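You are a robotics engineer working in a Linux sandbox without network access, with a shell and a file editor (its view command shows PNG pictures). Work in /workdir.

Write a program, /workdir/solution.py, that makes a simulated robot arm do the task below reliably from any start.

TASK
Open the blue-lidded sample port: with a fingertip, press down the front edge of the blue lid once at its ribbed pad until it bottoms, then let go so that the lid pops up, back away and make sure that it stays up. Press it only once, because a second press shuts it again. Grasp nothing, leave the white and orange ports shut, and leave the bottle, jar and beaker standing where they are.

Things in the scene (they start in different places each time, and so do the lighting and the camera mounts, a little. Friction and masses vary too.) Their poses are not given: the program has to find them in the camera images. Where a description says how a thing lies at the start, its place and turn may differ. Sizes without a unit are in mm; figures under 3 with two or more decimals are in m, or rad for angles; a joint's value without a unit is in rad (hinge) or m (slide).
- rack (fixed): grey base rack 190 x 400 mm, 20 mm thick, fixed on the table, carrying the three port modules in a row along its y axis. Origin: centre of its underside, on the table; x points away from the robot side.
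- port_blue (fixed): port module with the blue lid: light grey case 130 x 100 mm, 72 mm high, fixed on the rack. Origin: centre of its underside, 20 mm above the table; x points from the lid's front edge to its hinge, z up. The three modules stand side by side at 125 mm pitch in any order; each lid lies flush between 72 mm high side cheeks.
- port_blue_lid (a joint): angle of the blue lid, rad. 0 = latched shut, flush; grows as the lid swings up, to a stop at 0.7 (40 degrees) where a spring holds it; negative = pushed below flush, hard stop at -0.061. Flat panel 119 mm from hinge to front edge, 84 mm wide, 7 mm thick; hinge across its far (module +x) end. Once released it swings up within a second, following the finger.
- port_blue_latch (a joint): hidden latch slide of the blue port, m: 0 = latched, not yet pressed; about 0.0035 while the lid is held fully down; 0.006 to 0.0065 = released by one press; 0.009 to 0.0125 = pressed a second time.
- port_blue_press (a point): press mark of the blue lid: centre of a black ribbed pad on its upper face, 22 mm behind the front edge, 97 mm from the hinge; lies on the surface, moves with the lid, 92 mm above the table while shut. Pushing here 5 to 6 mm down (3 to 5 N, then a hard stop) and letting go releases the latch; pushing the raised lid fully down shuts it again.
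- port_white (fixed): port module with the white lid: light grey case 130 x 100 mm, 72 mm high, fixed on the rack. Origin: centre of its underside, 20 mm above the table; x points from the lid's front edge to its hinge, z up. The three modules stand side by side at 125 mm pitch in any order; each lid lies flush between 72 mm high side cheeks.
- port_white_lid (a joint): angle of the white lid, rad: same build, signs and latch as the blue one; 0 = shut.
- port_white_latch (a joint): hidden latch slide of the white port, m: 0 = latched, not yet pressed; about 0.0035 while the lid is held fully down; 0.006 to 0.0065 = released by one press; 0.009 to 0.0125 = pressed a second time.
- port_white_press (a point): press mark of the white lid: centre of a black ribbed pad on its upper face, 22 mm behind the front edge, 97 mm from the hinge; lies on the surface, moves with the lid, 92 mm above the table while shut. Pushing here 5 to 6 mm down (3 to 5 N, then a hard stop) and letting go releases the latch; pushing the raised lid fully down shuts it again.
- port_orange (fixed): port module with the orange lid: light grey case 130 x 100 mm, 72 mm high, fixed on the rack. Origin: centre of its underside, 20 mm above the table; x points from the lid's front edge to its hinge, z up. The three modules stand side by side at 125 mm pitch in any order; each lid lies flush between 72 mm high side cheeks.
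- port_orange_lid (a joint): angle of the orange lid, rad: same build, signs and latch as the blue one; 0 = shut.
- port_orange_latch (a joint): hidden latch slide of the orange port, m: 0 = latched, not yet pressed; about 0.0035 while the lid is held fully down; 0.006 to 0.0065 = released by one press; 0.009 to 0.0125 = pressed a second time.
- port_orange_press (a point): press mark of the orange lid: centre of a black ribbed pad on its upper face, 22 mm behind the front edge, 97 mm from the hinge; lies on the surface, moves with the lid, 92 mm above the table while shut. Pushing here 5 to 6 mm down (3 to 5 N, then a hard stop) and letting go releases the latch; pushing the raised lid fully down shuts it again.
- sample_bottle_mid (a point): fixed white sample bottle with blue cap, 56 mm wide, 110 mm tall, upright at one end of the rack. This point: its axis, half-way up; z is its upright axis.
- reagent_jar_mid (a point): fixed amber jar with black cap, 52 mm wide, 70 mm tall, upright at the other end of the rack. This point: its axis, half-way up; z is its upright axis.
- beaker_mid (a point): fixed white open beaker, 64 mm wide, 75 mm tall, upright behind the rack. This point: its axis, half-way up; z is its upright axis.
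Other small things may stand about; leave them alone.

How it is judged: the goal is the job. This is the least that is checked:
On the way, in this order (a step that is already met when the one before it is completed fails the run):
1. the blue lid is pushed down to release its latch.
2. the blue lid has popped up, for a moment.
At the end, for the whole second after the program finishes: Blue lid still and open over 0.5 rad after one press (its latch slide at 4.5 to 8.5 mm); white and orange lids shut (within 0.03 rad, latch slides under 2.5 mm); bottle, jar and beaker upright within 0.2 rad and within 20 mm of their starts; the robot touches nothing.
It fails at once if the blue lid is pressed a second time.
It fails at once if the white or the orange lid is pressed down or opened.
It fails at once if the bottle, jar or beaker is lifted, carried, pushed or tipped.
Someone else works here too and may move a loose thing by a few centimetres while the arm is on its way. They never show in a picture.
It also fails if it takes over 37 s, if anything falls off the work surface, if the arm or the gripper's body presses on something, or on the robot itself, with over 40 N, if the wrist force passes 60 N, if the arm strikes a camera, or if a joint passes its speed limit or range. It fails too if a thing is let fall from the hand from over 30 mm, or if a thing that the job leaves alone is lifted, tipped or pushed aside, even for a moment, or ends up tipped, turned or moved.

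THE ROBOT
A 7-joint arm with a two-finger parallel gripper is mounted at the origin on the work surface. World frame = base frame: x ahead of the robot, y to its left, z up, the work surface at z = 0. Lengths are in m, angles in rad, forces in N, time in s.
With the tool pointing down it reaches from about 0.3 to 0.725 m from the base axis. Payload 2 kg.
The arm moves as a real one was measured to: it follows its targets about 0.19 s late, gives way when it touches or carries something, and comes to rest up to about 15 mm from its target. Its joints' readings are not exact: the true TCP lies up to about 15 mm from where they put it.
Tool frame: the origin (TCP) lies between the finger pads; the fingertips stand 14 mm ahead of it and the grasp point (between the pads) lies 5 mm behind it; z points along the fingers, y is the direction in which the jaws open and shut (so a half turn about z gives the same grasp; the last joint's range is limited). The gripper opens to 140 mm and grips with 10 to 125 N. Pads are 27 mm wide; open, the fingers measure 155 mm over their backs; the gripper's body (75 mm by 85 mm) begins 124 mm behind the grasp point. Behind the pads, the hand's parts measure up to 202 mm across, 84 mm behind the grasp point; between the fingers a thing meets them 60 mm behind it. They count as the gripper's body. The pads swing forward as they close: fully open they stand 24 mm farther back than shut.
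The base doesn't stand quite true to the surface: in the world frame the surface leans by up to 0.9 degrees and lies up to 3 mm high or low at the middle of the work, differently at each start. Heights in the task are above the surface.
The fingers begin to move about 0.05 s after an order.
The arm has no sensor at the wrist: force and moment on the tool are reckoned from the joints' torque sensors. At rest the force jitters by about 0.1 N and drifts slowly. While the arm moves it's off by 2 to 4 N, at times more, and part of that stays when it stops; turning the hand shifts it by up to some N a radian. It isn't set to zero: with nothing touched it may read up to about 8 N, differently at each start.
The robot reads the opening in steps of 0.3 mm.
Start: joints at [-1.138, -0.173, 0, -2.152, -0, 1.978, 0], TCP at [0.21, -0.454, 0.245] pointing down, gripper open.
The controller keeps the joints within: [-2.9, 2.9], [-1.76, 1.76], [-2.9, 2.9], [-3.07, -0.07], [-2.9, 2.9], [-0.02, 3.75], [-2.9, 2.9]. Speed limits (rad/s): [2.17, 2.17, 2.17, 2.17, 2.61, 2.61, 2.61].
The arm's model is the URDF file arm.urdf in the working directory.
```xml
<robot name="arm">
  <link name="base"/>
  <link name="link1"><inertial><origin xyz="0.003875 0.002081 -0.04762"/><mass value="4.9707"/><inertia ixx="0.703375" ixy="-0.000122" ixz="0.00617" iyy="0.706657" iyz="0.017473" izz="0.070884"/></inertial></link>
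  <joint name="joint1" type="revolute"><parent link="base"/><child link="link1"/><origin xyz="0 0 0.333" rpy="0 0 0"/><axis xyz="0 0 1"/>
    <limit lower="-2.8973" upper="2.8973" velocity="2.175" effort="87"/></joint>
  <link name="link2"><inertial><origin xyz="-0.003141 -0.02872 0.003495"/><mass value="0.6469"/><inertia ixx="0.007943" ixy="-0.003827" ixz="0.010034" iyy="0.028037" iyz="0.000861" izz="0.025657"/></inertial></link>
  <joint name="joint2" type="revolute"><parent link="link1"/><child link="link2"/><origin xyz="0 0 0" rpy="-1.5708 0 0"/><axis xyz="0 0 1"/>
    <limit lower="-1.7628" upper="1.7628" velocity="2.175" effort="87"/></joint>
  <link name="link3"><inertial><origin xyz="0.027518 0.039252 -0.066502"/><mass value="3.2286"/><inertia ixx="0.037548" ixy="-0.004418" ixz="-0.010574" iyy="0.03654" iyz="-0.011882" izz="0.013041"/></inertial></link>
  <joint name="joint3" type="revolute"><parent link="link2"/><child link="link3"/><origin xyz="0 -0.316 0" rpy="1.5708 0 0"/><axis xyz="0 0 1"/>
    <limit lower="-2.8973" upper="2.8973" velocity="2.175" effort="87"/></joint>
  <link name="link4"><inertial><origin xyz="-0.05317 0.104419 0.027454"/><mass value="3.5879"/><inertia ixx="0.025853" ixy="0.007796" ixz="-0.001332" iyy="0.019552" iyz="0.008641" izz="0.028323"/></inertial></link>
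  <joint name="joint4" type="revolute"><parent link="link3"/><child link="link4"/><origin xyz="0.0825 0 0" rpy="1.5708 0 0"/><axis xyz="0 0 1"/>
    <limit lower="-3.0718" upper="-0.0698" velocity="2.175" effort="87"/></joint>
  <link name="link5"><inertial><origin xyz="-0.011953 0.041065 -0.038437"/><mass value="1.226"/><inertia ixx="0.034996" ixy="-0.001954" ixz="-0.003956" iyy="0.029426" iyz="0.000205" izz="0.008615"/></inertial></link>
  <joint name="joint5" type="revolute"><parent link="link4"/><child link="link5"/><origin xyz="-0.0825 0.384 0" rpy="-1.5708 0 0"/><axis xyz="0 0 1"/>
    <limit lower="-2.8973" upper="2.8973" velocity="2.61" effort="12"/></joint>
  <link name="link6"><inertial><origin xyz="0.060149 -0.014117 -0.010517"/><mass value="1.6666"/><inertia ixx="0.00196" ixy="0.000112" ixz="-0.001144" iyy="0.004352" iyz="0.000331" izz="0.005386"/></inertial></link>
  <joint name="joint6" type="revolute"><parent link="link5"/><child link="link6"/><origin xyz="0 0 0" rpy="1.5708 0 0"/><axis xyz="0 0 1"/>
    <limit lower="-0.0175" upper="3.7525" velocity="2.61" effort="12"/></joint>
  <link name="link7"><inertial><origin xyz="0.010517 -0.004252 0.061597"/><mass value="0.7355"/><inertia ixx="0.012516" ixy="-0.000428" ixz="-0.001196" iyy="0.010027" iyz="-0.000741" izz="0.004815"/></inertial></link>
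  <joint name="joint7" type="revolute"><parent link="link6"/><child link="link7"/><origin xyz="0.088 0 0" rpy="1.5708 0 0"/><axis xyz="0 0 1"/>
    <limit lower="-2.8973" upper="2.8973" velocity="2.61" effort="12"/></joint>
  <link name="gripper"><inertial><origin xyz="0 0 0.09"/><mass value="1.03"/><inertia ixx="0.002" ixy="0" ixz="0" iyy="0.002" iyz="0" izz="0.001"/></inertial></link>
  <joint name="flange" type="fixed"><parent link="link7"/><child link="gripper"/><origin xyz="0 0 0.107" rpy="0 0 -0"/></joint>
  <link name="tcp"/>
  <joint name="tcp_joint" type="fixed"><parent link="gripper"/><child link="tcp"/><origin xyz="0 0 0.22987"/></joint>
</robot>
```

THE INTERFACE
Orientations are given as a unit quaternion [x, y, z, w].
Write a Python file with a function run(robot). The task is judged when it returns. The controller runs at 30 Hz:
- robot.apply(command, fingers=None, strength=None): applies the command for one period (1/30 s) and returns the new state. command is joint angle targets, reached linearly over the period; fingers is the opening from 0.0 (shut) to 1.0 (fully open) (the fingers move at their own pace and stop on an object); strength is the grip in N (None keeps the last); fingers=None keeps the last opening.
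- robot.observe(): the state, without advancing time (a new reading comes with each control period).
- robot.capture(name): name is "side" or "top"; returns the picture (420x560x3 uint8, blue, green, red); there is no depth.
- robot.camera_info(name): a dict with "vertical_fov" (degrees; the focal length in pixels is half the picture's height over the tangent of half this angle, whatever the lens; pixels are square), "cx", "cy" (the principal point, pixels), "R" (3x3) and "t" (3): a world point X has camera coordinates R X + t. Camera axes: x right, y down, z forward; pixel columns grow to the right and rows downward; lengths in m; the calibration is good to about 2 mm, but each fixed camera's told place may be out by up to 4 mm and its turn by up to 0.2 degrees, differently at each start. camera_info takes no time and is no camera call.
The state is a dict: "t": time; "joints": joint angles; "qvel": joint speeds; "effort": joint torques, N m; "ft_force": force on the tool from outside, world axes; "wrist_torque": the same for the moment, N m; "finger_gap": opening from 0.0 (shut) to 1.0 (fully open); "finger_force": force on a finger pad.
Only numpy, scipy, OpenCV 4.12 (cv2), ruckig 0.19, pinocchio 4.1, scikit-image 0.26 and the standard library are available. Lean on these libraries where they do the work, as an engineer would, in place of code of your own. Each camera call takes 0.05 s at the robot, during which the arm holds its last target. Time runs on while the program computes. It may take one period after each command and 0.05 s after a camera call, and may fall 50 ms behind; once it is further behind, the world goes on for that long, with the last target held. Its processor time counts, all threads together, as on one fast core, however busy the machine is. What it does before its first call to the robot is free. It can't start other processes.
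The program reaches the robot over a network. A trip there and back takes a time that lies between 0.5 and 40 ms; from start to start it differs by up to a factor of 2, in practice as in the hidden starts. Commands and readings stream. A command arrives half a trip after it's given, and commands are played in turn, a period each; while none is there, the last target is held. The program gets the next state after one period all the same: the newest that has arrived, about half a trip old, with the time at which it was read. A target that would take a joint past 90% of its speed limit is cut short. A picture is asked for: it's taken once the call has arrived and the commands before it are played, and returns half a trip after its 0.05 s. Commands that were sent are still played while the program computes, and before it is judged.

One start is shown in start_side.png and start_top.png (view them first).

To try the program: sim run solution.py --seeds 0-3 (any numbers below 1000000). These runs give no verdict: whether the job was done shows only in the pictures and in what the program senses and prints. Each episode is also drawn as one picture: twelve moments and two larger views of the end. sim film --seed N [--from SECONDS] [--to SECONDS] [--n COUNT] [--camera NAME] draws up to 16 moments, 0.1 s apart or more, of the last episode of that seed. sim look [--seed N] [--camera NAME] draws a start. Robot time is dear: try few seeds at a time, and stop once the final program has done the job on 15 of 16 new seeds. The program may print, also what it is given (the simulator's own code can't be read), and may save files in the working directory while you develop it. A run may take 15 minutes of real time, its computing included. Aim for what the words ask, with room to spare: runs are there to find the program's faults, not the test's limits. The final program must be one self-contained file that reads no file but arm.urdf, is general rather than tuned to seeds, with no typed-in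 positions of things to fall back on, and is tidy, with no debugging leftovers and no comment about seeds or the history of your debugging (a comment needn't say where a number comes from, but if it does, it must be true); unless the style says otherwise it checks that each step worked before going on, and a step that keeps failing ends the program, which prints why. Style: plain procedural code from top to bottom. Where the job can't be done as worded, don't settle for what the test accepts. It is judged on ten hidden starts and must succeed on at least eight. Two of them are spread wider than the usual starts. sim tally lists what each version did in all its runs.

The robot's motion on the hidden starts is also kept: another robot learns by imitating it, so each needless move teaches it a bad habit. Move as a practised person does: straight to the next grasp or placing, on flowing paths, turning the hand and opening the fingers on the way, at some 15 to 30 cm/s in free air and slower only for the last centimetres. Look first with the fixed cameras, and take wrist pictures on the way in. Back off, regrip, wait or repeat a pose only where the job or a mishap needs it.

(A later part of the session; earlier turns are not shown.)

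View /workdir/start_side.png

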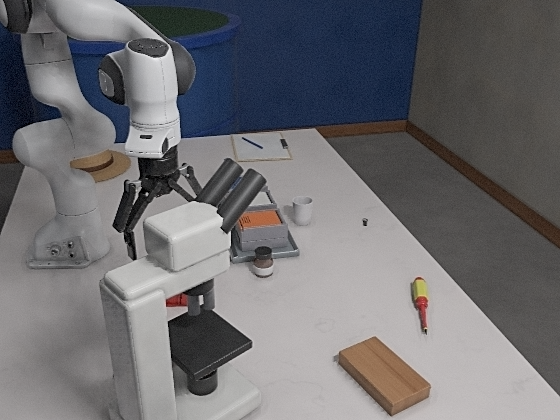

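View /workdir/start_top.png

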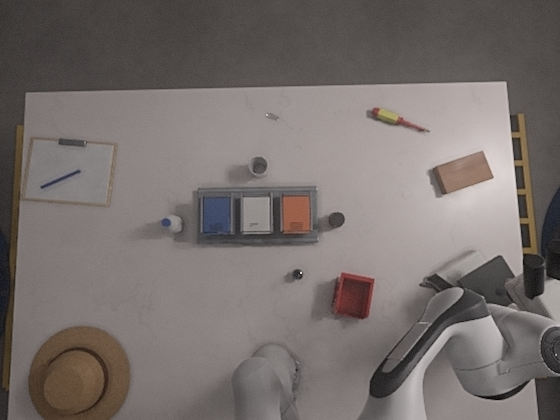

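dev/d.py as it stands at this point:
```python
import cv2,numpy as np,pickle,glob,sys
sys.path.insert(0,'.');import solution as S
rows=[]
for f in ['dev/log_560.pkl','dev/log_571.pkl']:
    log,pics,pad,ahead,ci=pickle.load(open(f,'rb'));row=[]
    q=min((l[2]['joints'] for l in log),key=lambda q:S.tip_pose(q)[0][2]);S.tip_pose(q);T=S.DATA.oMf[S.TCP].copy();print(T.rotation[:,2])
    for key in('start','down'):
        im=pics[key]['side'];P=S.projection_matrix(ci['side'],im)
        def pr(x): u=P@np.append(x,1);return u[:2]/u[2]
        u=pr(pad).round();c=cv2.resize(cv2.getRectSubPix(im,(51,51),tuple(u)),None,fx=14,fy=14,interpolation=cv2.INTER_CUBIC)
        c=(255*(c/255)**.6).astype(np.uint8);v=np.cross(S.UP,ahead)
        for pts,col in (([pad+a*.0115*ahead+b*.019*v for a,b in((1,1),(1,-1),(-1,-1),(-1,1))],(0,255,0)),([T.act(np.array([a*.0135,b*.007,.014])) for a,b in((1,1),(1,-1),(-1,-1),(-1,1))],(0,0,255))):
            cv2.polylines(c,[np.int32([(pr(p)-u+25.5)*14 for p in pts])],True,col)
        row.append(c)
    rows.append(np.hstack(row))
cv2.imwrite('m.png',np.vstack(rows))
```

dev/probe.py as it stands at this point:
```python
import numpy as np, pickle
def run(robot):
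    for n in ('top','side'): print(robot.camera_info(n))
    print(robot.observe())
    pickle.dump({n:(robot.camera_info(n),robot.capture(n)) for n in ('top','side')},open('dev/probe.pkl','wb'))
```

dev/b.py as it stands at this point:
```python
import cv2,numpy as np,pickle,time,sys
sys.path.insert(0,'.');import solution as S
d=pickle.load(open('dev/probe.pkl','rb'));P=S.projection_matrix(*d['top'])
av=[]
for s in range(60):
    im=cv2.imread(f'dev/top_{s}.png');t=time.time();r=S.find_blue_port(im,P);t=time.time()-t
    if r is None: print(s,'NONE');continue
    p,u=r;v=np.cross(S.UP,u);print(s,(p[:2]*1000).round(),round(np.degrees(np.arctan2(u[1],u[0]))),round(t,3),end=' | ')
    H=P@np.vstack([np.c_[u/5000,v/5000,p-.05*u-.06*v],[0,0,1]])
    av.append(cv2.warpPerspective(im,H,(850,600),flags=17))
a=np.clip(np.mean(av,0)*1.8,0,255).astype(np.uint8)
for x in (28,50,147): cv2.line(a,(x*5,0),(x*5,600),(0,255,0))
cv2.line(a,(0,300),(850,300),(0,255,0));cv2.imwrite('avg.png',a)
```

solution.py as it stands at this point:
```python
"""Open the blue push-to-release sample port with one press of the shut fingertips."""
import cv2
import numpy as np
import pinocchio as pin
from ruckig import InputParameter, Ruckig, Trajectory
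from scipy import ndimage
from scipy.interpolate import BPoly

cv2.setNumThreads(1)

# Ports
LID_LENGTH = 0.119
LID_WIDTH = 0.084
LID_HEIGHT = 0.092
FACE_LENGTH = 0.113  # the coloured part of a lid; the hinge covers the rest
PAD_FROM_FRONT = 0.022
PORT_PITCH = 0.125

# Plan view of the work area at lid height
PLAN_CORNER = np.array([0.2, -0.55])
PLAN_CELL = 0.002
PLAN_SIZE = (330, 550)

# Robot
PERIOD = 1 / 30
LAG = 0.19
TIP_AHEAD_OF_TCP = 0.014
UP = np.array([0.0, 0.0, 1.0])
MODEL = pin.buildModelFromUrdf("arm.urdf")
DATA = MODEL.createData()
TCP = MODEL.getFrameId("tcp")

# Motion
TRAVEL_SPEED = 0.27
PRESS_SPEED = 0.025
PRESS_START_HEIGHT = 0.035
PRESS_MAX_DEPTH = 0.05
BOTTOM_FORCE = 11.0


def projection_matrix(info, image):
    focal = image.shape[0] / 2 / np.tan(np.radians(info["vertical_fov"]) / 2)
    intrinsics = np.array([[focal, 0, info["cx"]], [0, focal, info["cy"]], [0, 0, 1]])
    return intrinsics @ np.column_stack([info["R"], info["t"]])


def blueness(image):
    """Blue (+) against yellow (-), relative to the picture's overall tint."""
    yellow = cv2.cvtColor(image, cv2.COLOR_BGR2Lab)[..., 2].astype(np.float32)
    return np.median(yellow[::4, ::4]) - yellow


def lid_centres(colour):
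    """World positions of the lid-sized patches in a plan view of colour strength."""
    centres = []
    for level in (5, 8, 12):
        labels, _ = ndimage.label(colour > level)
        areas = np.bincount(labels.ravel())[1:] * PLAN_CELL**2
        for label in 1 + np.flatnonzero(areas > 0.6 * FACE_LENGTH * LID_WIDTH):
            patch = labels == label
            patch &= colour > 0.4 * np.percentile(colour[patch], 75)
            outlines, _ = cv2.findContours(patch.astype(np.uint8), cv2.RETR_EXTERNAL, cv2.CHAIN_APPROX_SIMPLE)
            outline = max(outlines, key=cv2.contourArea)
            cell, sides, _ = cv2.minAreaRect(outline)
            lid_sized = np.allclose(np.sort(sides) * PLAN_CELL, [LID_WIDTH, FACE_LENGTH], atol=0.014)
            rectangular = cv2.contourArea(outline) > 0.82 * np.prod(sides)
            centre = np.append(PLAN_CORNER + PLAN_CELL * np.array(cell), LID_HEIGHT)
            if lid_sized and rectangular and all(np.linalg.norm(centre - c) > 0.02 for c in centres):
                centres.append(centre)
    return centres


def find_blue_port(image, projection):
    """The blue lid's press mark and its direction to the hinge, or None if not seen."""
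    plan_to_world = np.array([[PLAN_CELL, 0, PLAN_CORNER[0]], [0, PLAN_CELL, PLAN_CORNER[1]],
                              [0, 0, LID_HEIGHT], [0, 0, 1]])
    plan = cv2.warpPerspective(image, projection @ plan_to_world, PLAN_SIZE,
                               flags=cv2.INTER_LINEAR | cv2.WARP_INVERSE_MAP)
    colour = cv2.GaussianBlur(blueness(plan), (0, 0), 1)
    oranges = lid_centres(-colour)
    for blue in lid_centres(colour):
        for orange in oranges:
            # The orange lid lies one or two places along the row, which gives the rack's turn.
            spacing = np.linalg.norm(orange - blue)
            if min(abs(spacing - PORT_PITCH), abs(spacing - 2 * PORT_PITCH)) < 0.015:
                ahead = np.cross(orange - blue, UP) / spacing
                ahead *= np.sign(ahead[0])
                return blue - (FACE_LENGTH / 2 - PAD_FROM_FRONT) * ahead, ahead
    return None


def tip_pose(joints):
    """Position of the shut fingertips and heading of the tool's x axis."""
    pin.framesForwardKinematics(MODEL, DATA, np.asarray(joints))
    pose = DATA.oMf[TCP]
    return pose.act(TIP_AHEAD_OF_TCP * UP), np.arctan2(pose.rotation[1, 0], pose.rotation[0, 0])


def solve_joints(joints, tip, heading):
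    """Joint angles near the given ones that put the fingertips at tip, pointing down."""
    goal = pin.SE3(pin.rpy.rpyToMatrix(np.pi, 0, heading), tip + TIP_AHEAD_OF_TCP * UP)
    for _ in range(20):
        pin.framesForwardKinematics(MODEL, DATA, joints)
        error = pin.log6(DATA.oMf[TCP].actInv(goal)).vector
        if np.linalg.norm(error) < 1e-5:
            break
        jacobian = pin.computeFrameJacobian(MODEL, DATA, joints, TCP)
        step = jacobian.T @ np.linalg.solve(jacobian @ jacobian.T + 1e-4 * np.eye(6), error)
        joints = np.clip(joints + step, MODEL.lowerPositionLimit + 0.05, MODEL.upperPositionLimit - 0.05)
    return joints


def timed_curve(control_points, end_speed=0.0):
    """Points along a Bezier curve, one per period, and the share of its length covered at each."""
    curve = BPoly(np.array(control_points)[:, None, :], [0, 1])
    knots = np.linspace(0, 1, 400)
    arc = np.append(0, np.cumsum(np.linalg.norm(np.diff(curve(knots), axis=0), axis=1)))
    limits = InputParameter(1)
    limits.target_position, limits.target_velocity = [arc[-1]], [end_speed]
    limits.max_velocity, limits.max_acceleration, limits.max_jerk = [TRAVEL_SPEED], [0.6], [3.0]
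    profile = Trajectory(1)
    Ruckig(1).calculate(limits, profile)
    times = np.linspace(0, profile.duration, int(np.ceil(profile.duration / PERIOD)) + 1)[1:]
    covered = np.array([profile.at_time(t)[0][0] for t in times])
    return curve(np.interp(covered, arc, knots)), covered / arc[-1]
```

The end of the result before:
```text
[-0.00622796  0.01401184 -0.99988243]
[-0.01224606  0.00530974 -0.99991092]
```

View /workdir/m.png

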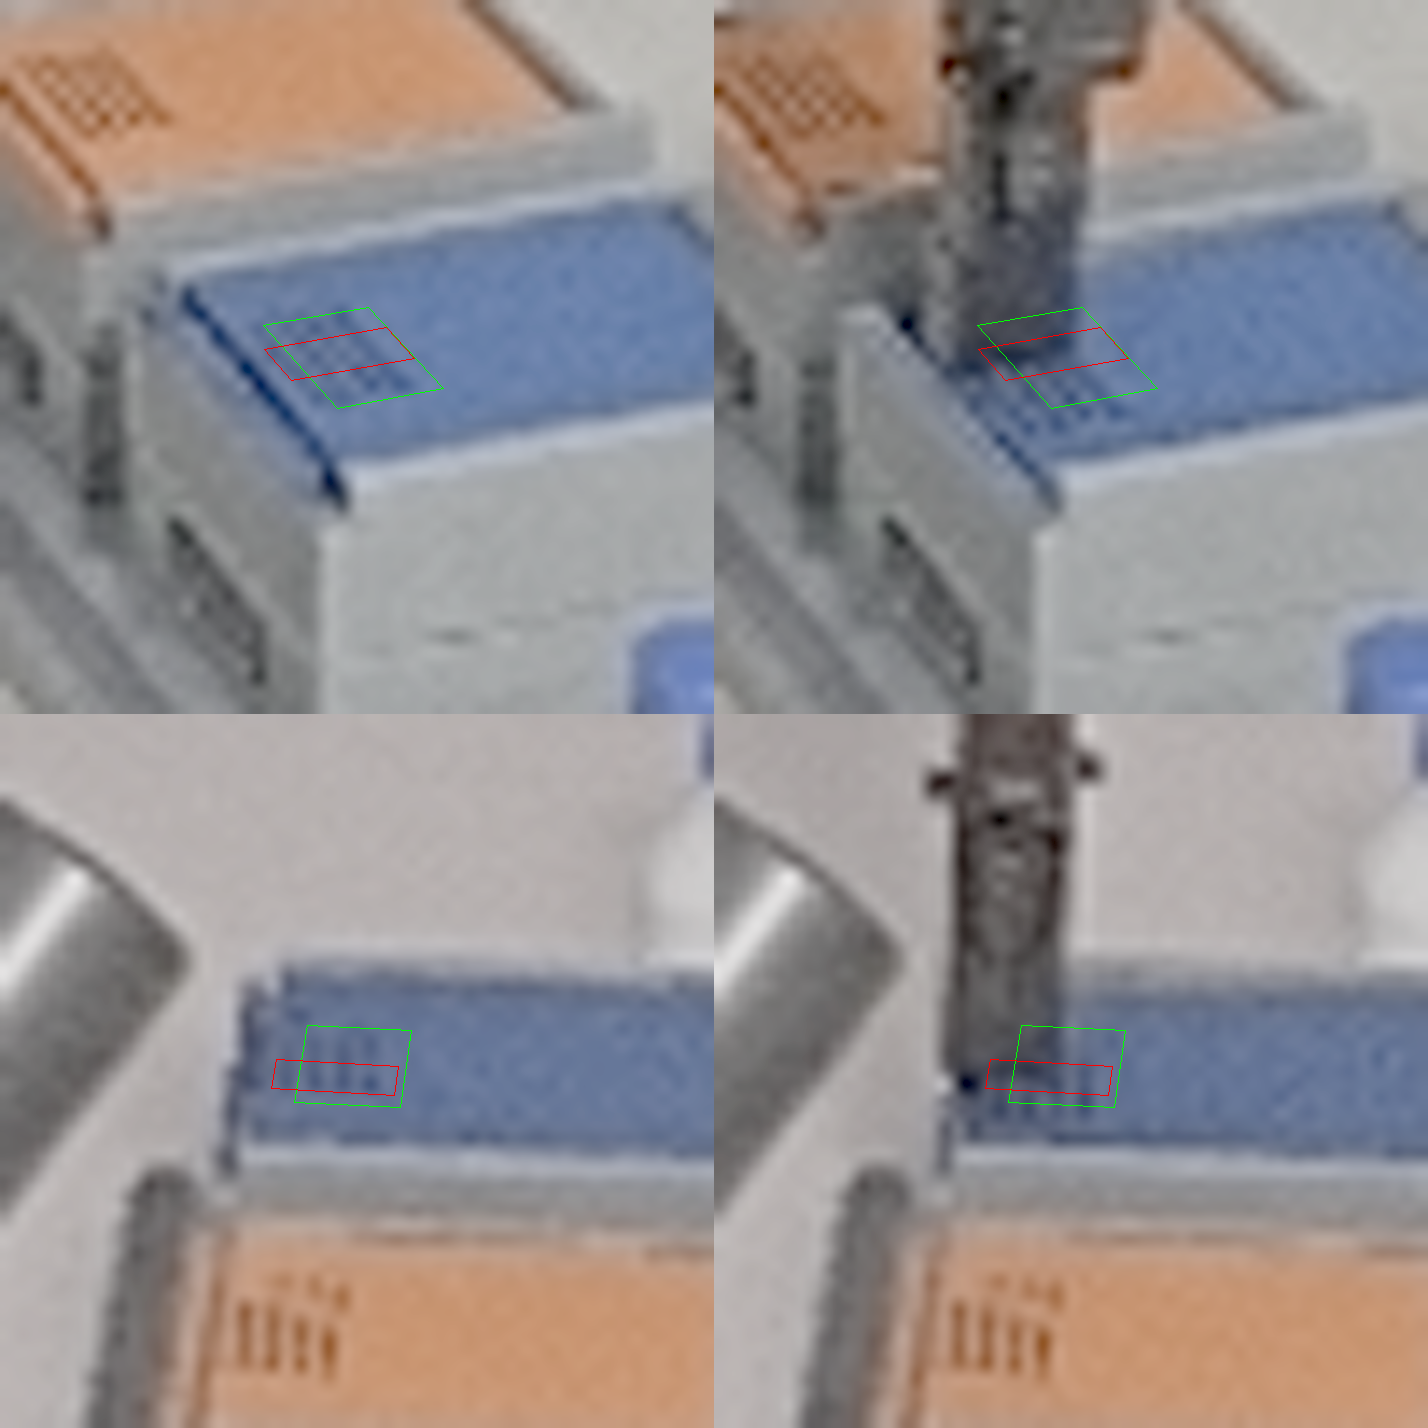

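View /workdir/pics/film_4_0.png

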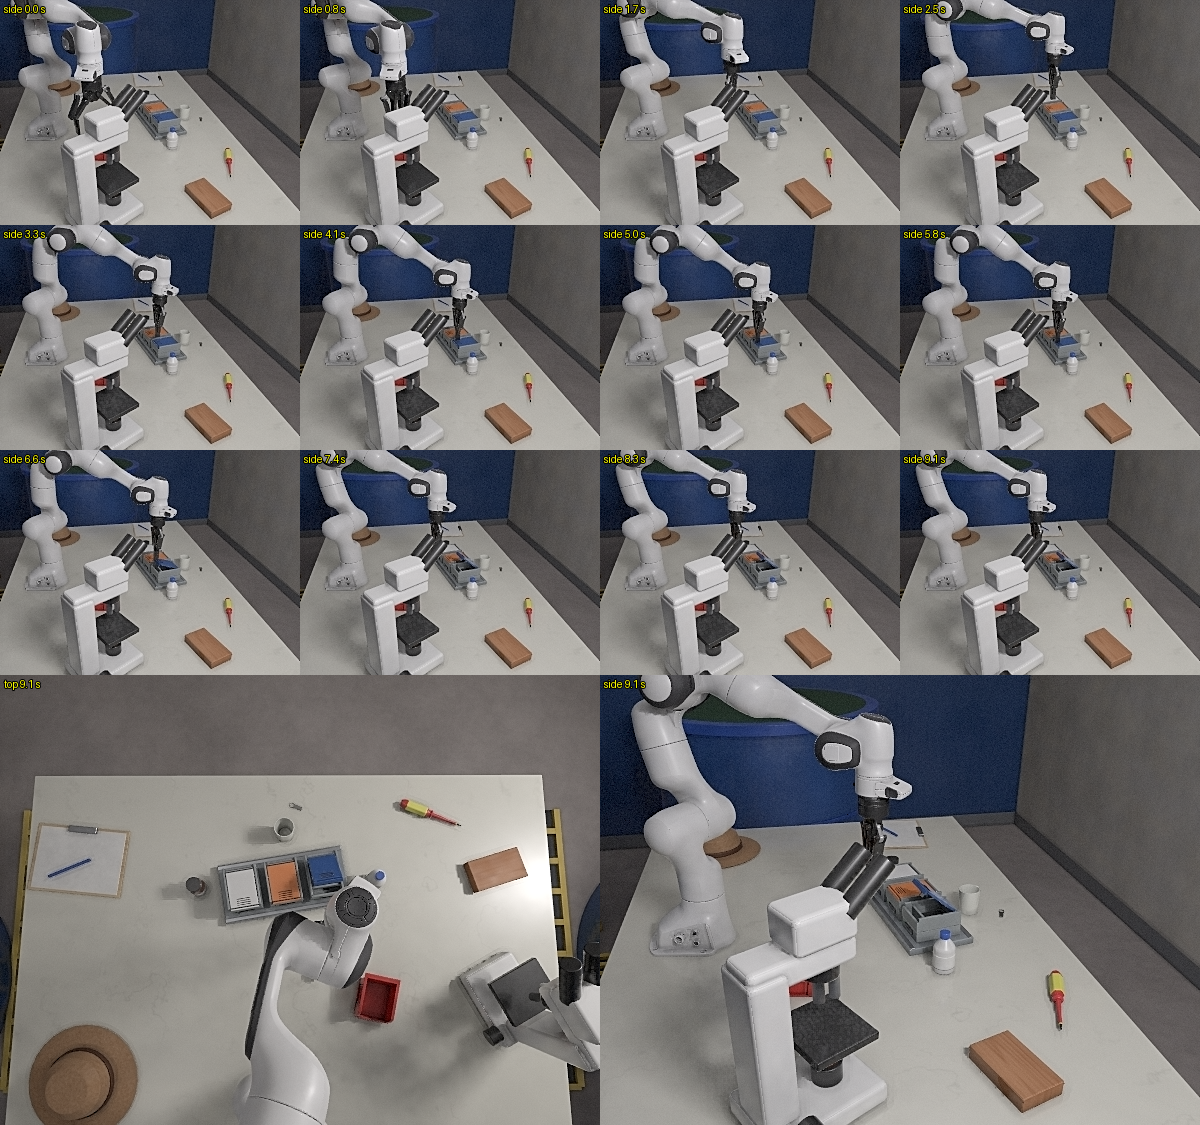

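```bash
cd /workdir; python - <<'E'
s=open('solution.py').read()
s=s.replace("LAG = 0.19\n","MIN_REACH = 0.30\n")
s=s.replace("LID_HEIGHT = 0.092\n","LID_THICKNESS = 0.007\nLID_HEIGHT = 0.092\n")
s=s.replace("PORT_PITCH = 0.125\n","PORT_PITCH = 0.125\nOPEN_ANGLE = 0.7\n")
a=s.index("PRESS_SPEED =");b=s.index("\n\ndef projection")
s=s[:a]+'''PRESS_SPEED = 0.03
PRESS_START_HEIGHT = 0.028  # above the pad
PRESS_MAX_DEPTH = 0.05  # of the target below the pad; the arm gives way
BOTTOM_FORCE = 10.0  # well above the latch spring's 3 to 5 N
MAX_FORCE = 25.0
REST_HEIGHT = 0.09  # above the pad, clear of the open lid and the bottle
WRIST_CLEARANCE = 0.125  # from the top camera's line of sight to the lid
WRIST_ABOVE_TIP = 0.29
'''+s[b:]
s=s.replace("[0.6], [3.0]","[0.7], [4.0]")
s=s.replace('''def tip_pose(''','''def lid_angle(image, projection, pad, ahead):
    """The angle at which the lid's outline best covers the blue in the picture, or None if none fits."""
    hinge = pad + (LID_LENGTH - PAD_FROM_FRONT) * ahead
    across = np.cross(UP, ahead)
    corners = np.array([-x * ahead + y * across - z * UP for x in (LID_LENGTH - FACE_LENGTH, LID_LENGTH)
                        for y in (-LID_WIDTH / 2, LID_WIDTH / 2) for z in (0, LID_THICKNESS)])
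    angles = np.arange(0, 1.1, 0.025)
    swung = np.array([hinge + corners @ pin.exp3(angle * across).T for angle in angles])
    pixels = cv2.perspectiveTransform(swung, projection)

    zoom, origin = 4, pixels.min(axis=(0, 1)) - 2
    pixels = np.round(zoom * (pixels - origin)).astype(np.int32)
    colour = cv2.warpAffine(blueness(image), zoom * np.column_stack([np.eye(2), -origin]),
                            pixels.max(axis=(0, 1)) + 2 * zoom)
    blue = colour > max(4, 0.4 * np.percentile(colour, 85))
    overlaps = []
    for outline in pixels:
        lid = cv2.fillConvexPoly(np.zeros(blue.shape, np.uint8), cv2.convexHull(outline), 1) > 0
        overlaps.append(np.sum(lid & blue) / np.sum(lid | blue))
    return angles[np.argmax(overlaps)] if max(overlaps) > 0.7 else None


def tip_pose(''')
s+='''

def approach(robot, pad, heading):
    """Sweep over the pad, shutting and turning the hand, and arrive sinking at pressing speed."""
    joints = np.array(robot.observe()["joints"])
    start, start_heading = tip_pose(joints)
    over_pad = np.append(pad[:2], start[2])
    tips, shares = timed_curve([start, over_pad, over_pad, pad + PRESS_START_HEIGHT * UP], PRESS_SPEED)
    for tip, share in zip(tips, shares):
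        turned = np.sin(np.pi / 2 * min(1, share / 0.9))
        joints = solve_joints(joints, tip, start_heading + turned * (heading - start_heading))
        robot.apply(joints, fingers=0.0, strength=60)
    return joints


def press(robot, joints, pad, heading):
    """Sink onto the pad until the lid bottoms. Returns the last target and whether it did."""
    target = pad + PRESS_START_HEIGHT * UP
    forces, heights = [], []
    while target[2] > pad[2] - PRESS_MAX_DEPTH:
        target[2] -= PRESS_SPEED * PERIOD
        joints = solve_joints(joints, target, heading)
        state = robot.apply(joints)
        tip, _ = tip_pose(state["joints"])
        if tip[2] > pad[2] + 0.012:
            # Steer out the arm's sideways following error while still in the air.
            target[:2] += 2.0 * PERIOD * (pad - tip)[:2]
        forces.append(state["ft_force"][2])
        heights.append(tip[2])
        # The first readings, taken in free air, are the force's zero.
        push = np.mean(forces[-2:]) - np.median(forces[:15])
        stalled = len(heights) > 15 and heights[-5] - heights[-1] < 0.001
        if push > MAX_FORCE or (stalled and push > BOTTOM_FORCE):
            return joints, stalled
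    return joints, False


def back_away(robot, joints, pad, ahead, camera):
    """Lift off the lid and draw back until the wrist no longer hides it from the top camera."""
    start, heading = tip_pose(joints)
    edge = pad - PAD_FROM_FRONT * ahead
    sight = edge + (camera - edge) * (REST_HEIGHT + WRIST_ABOVE_TIP) / (camera - edge)[2]
    # Straight back, unless that is too near the base: then as little to one side as will do.
    for swerve in sorted(np.radians(range(-90, 91, 5)), key=abs):
        spot = sight[:2] - WRIST_CLEARANCE * np.array([np.cos(heading + swerve), np.sin(heading + swerve)])
        if np.linalg.norm(spot) > MIN_REACH:
            break
    rest = np.append(spot, pad[2] + REST_HEIGHT)
    lifted = np.append(start[:2], rest[2] - 0.02)
    tips, _ = timed_curve([start, lifted, lifted, rest])
    for tip in tips:
        joints = solve_joints(joints, tip, heading)
        robot.apply(joints)
    return joints


def run(robot):
    info = robot.camera_info("top")
    camera = -np.asarray(info["R"]).T @ info["t"]
    for _ in range(5):
        image = robot.capture("top")
        projection = projection_matrix(info, image)
        port = find_blue_port(image, projection)
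        if port is not None:
            break
    else:
        print("Stopped: the blue lid was not found in the top camera's pictures.")
        return
    pad, ahead = port
    heading = np.arctan2(ahead[1], ahead[0])

    joints = approach(robot, pad, heading)
    state = robot.observe()
    tip, _ = tip_pose(state["joints"])
    if state["finger_gap"] > 0.05 or np.linalg.norm((tip - pad)[:2]) > 0.025:
        print("Stopped: the hand did not arrive shut over the pad.")
        return

    joints, bottomed = press(robot, joints, pad, heading)
    if not bottomed:
        print("The lid's hard stop was not felt; letting go to look.")
    joints = back_away(robot, joints, pad, ahead, camera)

    # Two looks: the lid has come up, and it stays up. A second press could shut it, so none is tried.
    for _ in range(2):
        for _ in range(9):
            robot.apply(joints)
        angle = lid_angle(robot.capture("top"), projection, pad, ahead)
        if angle is None:
            print("Stopped: the blue lid can't be made out after the press.")
            return
        if abs(angle - OPEN_ANGLE) > 0.2:
            print(f"Stopped: the blue lid is not up after the press (seen at {angle:.2f} rad).")
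            return
    print(f"Done: the blue lid stays up (seen at {angle:.2f} rad).")
'''
open('solution.py','w').write(s)
E
cat > dev/wrap.txt <<'E'

_run=run;_press=press;REC={'log':[],'pics':{}}
class W:
    def __init__(s,r): s.r=r
    def __getattr__(s,n): return getattr(s.r,n)
    def apply(s,q,**k): st=s.r.apply(q,**k);REC['log'].append((q.copy(),st));return st
def snap(r,k): REC['pics'][k]={n:r.capture(n) for n in('side','top')}
def press(robot,j,pad,h):
    REC['i0']=len(REC['log']);o=_press(robot,j,pad,h);REC['i1']=len(REC['log']);REC['aim']=pad;snap(robot,'down');return o
def run(robot):
    import pickle
    snap(robot,'start');_run(W(robot));snap(robot,'end')
    REC['ci']={n:robot.camera_info(n) for n in('side','top')}
    pickle.dump(REC,open('dev/rec_%d_%d.pkl'%tuple(REC['aim'][:2]*1000),'wb'));print(REC['aim'])
E
cat > dev/e.py <<'E'
import cv2,numpy as np,pickle,glob,sys,time
sys.path.insert(0,'.');import solution as S
for f in glob.glob('dev/log_*'):
    log,pics,pad,ahead,ci=pickle.load(open(f,'rb'));t=time.time()
    print([S.lid_angle(pics[k]['top'],S.projection_matrix(ci['top'],pics[k]['top']),pad,ahead) for k in pics],time.time()-t)
P=S.projection_matrix(*pickle.load(open('dev/probe.pkl','rb'))['top'])
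print([float(round(S.lid_angle(im,P,*S.find_blue_port(im,P)),2)) for im in (cv2.imread(f'dev/top_{s}.png') for s in range(60))])
class R:
    def __init__(s): s.q=[np.array([-1.138,-.173,0,-2.152,0,1.978,0])]
    def observe(s): return {'joints':s.q[-1]}
    def apply(s,q,**k): s.q.append(q)
for x,y in [(.33,0),(.33,-.25),(.35,.35),(.68,0),(.62,.33),(.62,-.35)]:
  for h in(-.8,.8):
    r=R();pad=np.array([x,y,.092]);a=np.array([np.cos(h),np.sin(h),0]);q=S.approach(r,pad,h);e=S.tip_pose(q)[0]-pad;q=S.back_away(r,q,pad,a,np.array([.38,-.04,1.216]));Q=np.array(r.q)
    print(x,y,h,e.round(3),S.tip_pose(q)[0].round(3),'v',(np.abs(np.diff(Q,axis=0)).max()*30).round(2),'lim',min((Q-S.MODEL.lowerPositionLimit).min(),(S.MODEL.upperPositionLimit-Q).min()).round(2))
E
python dev/e.py
```

```text
[np.float64(0.025), None, np.float64(0.625)] 0.09505581855773926
[np.float64(0.1), None, np.float64(0.675)] 0.008947610855102539
[np.float64(0.0), None, np.float64(0.65)] 0.00921010971069336
[0.02, 0.15, 0.0, 0.02, 0.05, 0.02, 0.02, 0.05, 0.02, 0.05, 0.02, 0.02, 0.12, 0.05, 0.0, 0.08, 0.08, 0.05, 0.1, 0.05, 0.02, 0.02, 0.02, 0.08, 0.08, 0.02, 0.02, 0.08, 0.05, 0.02, 0.15, 0.05, 0.0, 0.05, 0.08, 0.1, 0.05, 0.12, 0.05, 0.0, 0.05, 0.0, 0.02, 0.0, 0.1, 0.05, 0.02, 0.1, 0.05, 0.15, 0.02, 0.02, 0.02, 0.0, 0.0, 0.0, 0.1, 0.05, 0.05, 0.0]
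0.33 0 -0.8 [-0.    -0.     0.028] [0.286 0.111 0.182] v 0.7 lim 0.26
0.33 0 0.8 [-0.    -0.     0.028] [ 0.276 -0.133  0.182] v 1.22 lim 0.25
0.33 -0.25 -0.8 [-0.     0.     0.028] [ 0.296 -0.05   0.182] v 0.72 lim 0.29
0.33 -0.25 0.8 [-0.     0.     0.028] [ 0.25  -0.279  0.182] v 2.15 lim 0.46
0.35 0.35 -0.8 [-0.    -0.     0.028] [0.263 0.318 0.182] v 0.91 lim 0.37
0.35 0.35 0.8 [-0.    -0.     0.028] [0.289 0.099 0.182] v 0.9 lim 0.31
0.68 0 -0.8 [-0.     0.     0.028] [0.481 0.087 0.182] v 1.0 lim 0.8
0.68 0 0.8 [-0.     0.     0.028] [ 0.481 -0.114  0.182] v 0.95 lim 0.82
0.62 0.33 -0.8 [-0.     0.     0.028] [0.442 0.305 0.182] v 1.12 lim 0.62
0.62 0.33 0.8 [-0.     0.     0.028] [0.442 0.105 0.182] v 1.11 lim 0.62
0.62 -0.35 -0.8 [0.    0.    0.028] [ 0.442 -0.145  0.182] v 1.17 lim 0.72
0.62 -0.35 0.8 [0.    0.    0.028] [ 0.442 -0.345  0.182] v 1.28 lim 0.92
```

```bash
cd /workdir; python - <<'E'
s=open('solution.py').read()
s=s.replace("        turned = np.sin(np.pi / 2 * min(1, share / 0.9))\n","").replace("turned * (heading","share * (heading")
open('solution.py','w').write(s)
E
cat solution.py dev/wrap.txt > dev/t2.py; for s in 3-5 22 53 24; do sim run dev/t2.py --seeds $s | grep -v drawn; done
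cat > dev/d.py <<E
import cv2,numpy as np,pickle,glob,sys,os
sys.path.insert(0,'.');import solution as S
np.set_printoptions(precision=1,suppress=True,linewidth=220)
rows=[]
for f in sorted(glob.glob('dev/rec_*'),key=os.path.getmtime):
    R=pickle.load(open(f,'rb'));pics,ci=R['pics'],R['ci'];row=[]
    pad,ahead=S.find_blue_port(pics['start']['top'],S.projection_matrix(ci['top'],pics['start']['top']))
    L=R['log'][R['i0']:R['i1']];print(f,(S.tip_pose(L[-1][1]['joints'])[0]-R['aim'])*1e3)
    print(np.array([[S.tip_pose(s['joints'])[0][2]*1e3-92,s['ft_force'][2]] for q,s in L[::-2][::-1]]).T)
    S.tip_pose(L[-1][1]['joints']);T=S.DATA.oMf[S.TCP].copy()
    for key in('start','down'):
        im=pics[key]['side'];P=S.projection_matrix(ci['side'],im)
        def pr(x): u=P@np.append(x,1);return u[:2]/u[2]
        u=pr(pad).round();c=cv2.resize(cv2.getRectSubPix(im,(41,41),tuple(u)),None,fx=10,fy=10,interpolation=cv2.INTER_CUBIC)
        c=(255*(c/255)**.6).astype(np.uint8);v=np.cross(S.UP,ahead)
        for pts,col in (([pad+a*.0115*ahead+b*.019*v for a,b in((1,1),(1,-1),(-1,-1),(-1,1))],(0,255,0)),([T.act(np.array([a*.0135,b*.007,.014])) for a,b in((1,1),(1,-1),(-1,-1),(-1,1))],(0,0,255)))[:1+(key=='down')]:
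            cv2.polylines(c,[np.int32([(pr(p)-u+20.5)*10 for p in pts])],True,col)
        row.append(c)
    rows.append(np.hstack(row))
if len(rows)%2: rows.append(rows[0]*0)
cv2.imwrite('m.png',np.vstack([np.hstack(rows[i:i+2]) for i in range(0,len(rows),2)]))
E
python dev/d.py
```

View /workdir/m.png

```text
seed 3: ran (8.51 s, 0.07 s of it while the program computed)
  peaks (forces smoothed over 0.04 s; joint_speed as a share of its limit): {'wrist_N': 11.82, 'joint_speed': 0.42}
  printed:
    Done: the blue lid stays up (seen at 0.62 rad).
    [ 0.51434854 -0.02039     0.092     ]
seed 4: ran (9.21 s, 0.07 s of it while the program computed)
  peaks (forces smoothed over 0.04 s; joint_speed as a share of its limit): {'wrist_N': 14.16, 'joint_speed': 0.46}
  printed:
    Done: the blue lid stays up (seen at 0.62 rad).
    [0.60542922 0.06709583 0.092     ]
seed 5: ran (8.93 s, 0.07 s of it while the program computed)
  peaks (forces smoothed over 0.04 s; joint_speed as a share of its limit): {'wrist_N': 13.07, 'joint_speed': 0.45}
  printed:
    Done: the blue lid stays up (seen at 0.62 rad).
    [0.55305165 0.0537013  0.092     ]
3 run
seed 22: ran (8.57 s, 0.06 s of it while the program computed)
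  peaks (forces smoothed over 0.04 s; joint_speed as a share of its limit): {'wrist_N': 10.61, 'joint_speed': 0.38}
  printed:
    Done: the blue lid stays up (seen at 0.65 rad).
    [ 0.61019879 -0.15742443  0.092     ]
1 run
seed 53: ran (9.55 s, 0.06 s of it while the program computed)
  peaks (forces smoothed over 0.04 s; joint_speed as a share of its limit): {'wrist_N': 12.44, 'joint_speed': 0.56}
  printed:
    Done: the blue lid stays up (seen at 0.65 rad).
    [0.57550112 0.25072178 0.092     ]
1 run
seed 24: ran (8.06 s, 0.06 s of it while the program computed)
  peaks (forces smoothed over 0.04 s; joint_speed as a share of its limit): {'wrist_N': 16.89, 'joint_speed': 0.34}
  printed:
    Done: the blue lid stays up (seen at 0.68 rad).
    [ 0.37936429 -0.17338711  0.092     ]
1 run
dev/rec_553_53.pkl [ 1.   0.7 -3.2]
[[42.4 34.9 30.1 27.3 25.8 24.8 23.9 22.8 21.5 19.8 18.  16.1 14.1 12.   9.9  7.8  5.8  3.7  2.2  1.2  0.1 -1.  -2.4 -3.2 -3.2]
 [-0.2 -1.4 -2.3 -1.9 -1.1 -0.9 -1.2 -0.8 -0.3  0.1  0.3  0.6  0.2  0.1  0.3  1.   1.6  2.6  4.1  4.7  5.3  5.   5.  11.6 12.1]]
dev/rec_514_-20.pkl [ 0.3  0.6 -5. ]
[[35.8 30.4 27.5 26.1 25.3 24.5 23.4 22.  20.2 18.2 16.1 13.9 11.8  9.8  7.7  5.7  3.8  1.8  0.3 -0.7 -1.7 -2.9 -4.2 -5.  -5. ]
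 [-0.3  0.2  0.6  1.1  1.2  1.   1.3  1.5  1.5  1.   0.8  1.   0.8  1.   1.   1.3  1.8  1.8  4.3  4.2  5.   5.6  6.2 13.1 13.2]]
dev/rec_605_67.pkl [-0.2 -0.4 -1.9]
[[34.1 28.7 25.8 24.4 23.7 23.1 22.2 20.9 19.3 17.3 15.1 12.9 10.7  8.6  6.6  4.7  3.4  2.5  1.7  0.7 -0.5 -1.8 -1.9 -1.9 -1.9]
 [-0.1 -0.2 -0.1  0.5  1.1  0.7  0.9  0.8  1.   1.5  1.5  0.8  1.3  1.3  0.7  3.   3.   3.   3.7  4.1  4.1 10.9 10.5 10.4 10.8]]
dev/rec_610_-157.pkl [ 0.7 -0.3 -4.5]
[[36.7 30.1 26.4 24.7 24.2 23.9 23.5 22.5 21.  19.2 17.  14.7 12.5 10.2  8.1  6.1  4.1  2.2  0.7 -0.  -0.6 -1.5 -2.6 -4.  -4.5 -4.5]
 [-5.  -4.5 -4.2 -4.  -3.5 -3.  -3.2 -3.3 -3.1 -2.3 -2.2 -2.1 -2.3 -2.6 -3.3 -3.9 -2.6 -2.6  0.4  0.8  1.   1.8  1.7  1.6  6.7  6.4]]
dev/rec_575_250.pkl [-0.  -0.  -4.2]
[[32.7 27.2 24.3 22.9 22.2 21.7 20.9 19.8 18.2 16.3 14.1 11.9  9.7  7.5  5.4  3.3  1.7  0.7 -0.1 -1.  -2.1 -3.5 -4.3 -4.2]
 [-1.3 -1.5 -1.3 -0.7 -0.3 -0.9 -1.1 -1.  -0.7 -0.3 -0.1 -0.5  0.1  0.7  0.9  0.3  2.4  2.3  2.3  2.6  3.2  3.3  9.2  9.7]]
dev/rec_379_-173.pkl [ 1.2  1.3 -5.1]
[[37.4 31.9 28.8 27.2 26.1 25.1 23.9 22.3 20.5 18.5 16.4 14.3 12.2 10.1  8.1  6.1  4.2  2.2  0.7 -0.4 -1.6 -2.9 -4.4 -4.9 -4.9 -4.9 -5.1]
 [ 2.5  1.9  2.4  2.9  3.4  2.7  2.8  2.6  2.7  2.3  2.4  1.1  1.3  1.3  1.5  1.5  1.9  2.7  3.6  3.6  4.4  4.7  5.5 11.8 11.9 12.3 14.2]]
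```

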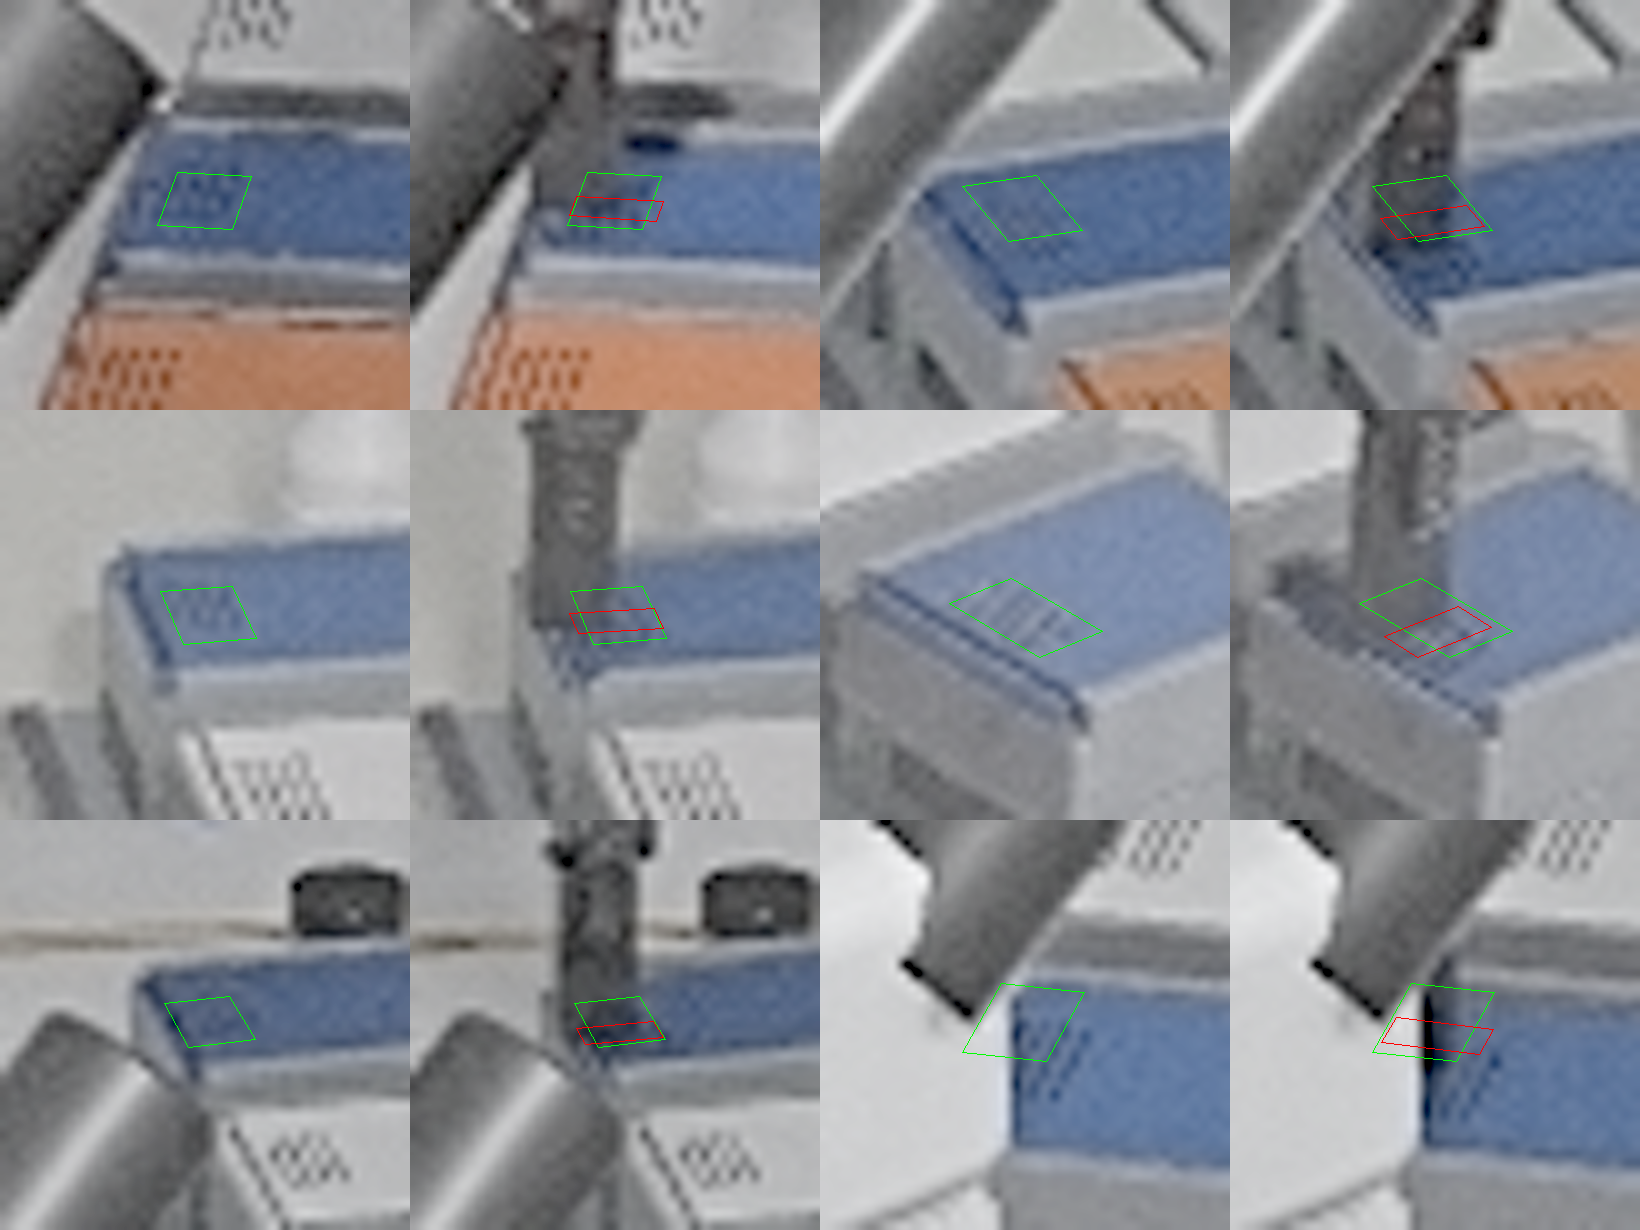

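```bash
cd /workdir; python - <<'E'
s=open('solution.py').read()
s=s.replace("TIP_AHEAD_OF_TCP = 0.014\n","TIP_AHEAD_OF_TCP = 0.014\nREACH_SHORTFALL = 0.01  # the true fingertips lie about this much nearer the base than the joints say\n")
s=s.replace("\n    joints = approach(robot, pad, heading)","    aim = pad + REACH_SHORTFALL * np.append(pad[:2] / np.linalg.norm(pad[:2]), 0)\n\n    joints = approach(robot, aim, heading)")
s=s.replace("norm((tip - pad)[:2]) > 0.025","norm((tip - aim)[:2]) > 0.025").replace("= press(robot, joints, pad,","= press(robot, joints, aim,")
open('solution.py','w').write(s)
import pickle,glob,numpy as np,solution as S
for f in glob.glob('dev/rec_*'):
    R=pickle.load(open(f,'rb'));print('arrival err',((S.tip_pose(R['log'][R['i0']-1][1]['joints'])[0]-R['aim'])*1e3).round(1))
E
mkdir dev/old; mv dev/rec_* dev/old; cat solution.py dev/wrap.txt > dev/t2.py; for s in 16 32 41; do sim run dev/t2.py --seeds $s | grep -v drawn; done; python dev/d.py
```

View /workdir/m.png

```text
arrival err [-4.4 -1.7 45.8]
arrival err [-4.   2.9 44.3]
arrival err [-4.9  6.  41.2]
arrival err [-10.1  -6.   41.5]
arrival err [-7.1 -1.4 47.3]
arrival err [-8.9 -0.1 42.6]
seed 16: ran (8.4 s, 0.06 s of it while the program computed)
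  peaks (forces smoothed over 0.04 s; joint_speed as a share of its limit): {'wrist_N': 11.63, 'joint_speed': 0.41}
  printed:
    Done: the blue lid stays up (seen at 0.62 rad).
    [ 0.59403685 -0.12945887  0.092     ]
1 run
seed 32: ran (9.13 s, 0.06 s of it while the program computed)
  peaks (forces smoothed over 0.04 s; joint_speed as a share of its limit): {'wrist_N': 15.22, 'joint_speed': 0.46}
  printed:
    Done: the blue lid stays up (seen at 0.62 rad).
    [0.58949168 0.06653178 0.092     ]
1 run
seed 41: ran (9.17 s, 0.07 s of it while the program computed)
  peaks (forces smoothed over 0.04 s; joint_speed as a share of its limit): {'wrist_N': 13.55, 'joint_speed': 0.4}
  printed:
    Done: the blue lid stays up (seen at 0.60 rad).
    [0.56110709 0.10370321 0.092     ]
1 run
dev/rec_594_-129.pkl [ 0.1 -0.3  0.5]
[[36.8 30.4 26.8 25.2 24.6 24.3 23.7 22.6 21.  19.1 16.9 14.6 12.4 10.2  8.1  6.2  5.1  4.5  3.8  2.9  1.7  0.5  0.5  0.5]
 [ 0.4  1.5  1.8  2.2  2.7  2.4  2.3  2.7  2.7  2.6  2.6  2.5  3.   3.9  4.2  6.2  6.5  6.5  6.4  6.9  6.8 13.3 12.3 12.5]]
dev/rec_589_66.pkl [ 0.8 -0.  -0.9]
[[35.2 29.6 26.5 25.  24.2 23.5 22.7 21.4 19.9 18.  15.9 13.8 11.7  9.6  7.6  5.7  4.1  3.3  2.6  1.7  0.6 -0.7 -0.8 -0.8 -0.9]
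 [ 3.5  3.8  4.1  4.7  5.   5.7  5.2  5.3  4.8  4.   4.   4.3  4.3  4.6  4.7  5.   6.7  6.6  6.7  7.2  7.2 13.4 13.9 14.1 15. ]]
dev/rec_561_103.pkl [ 0.7  0.3 -2.3]
[[39.9 32.9 28.5 26.2 25.  24.2 23.5 22.5 21.1 19.5 17.6 15.6 13.4 11.3  9.2  7.1  5.1  3.2  2.   1.3  0.5 -0.5 -1.8 -2.3 -2.3]
 [ 4.1  3.7  3.1  2.8  3.6  3.4  3.4  3.3  3.8  4.3  4.3  4.7  4.4  4.7  4.3  4.1  3.9  5.7  5.9  6.2  6.4  7.   7.7 14.  14.4]]
```

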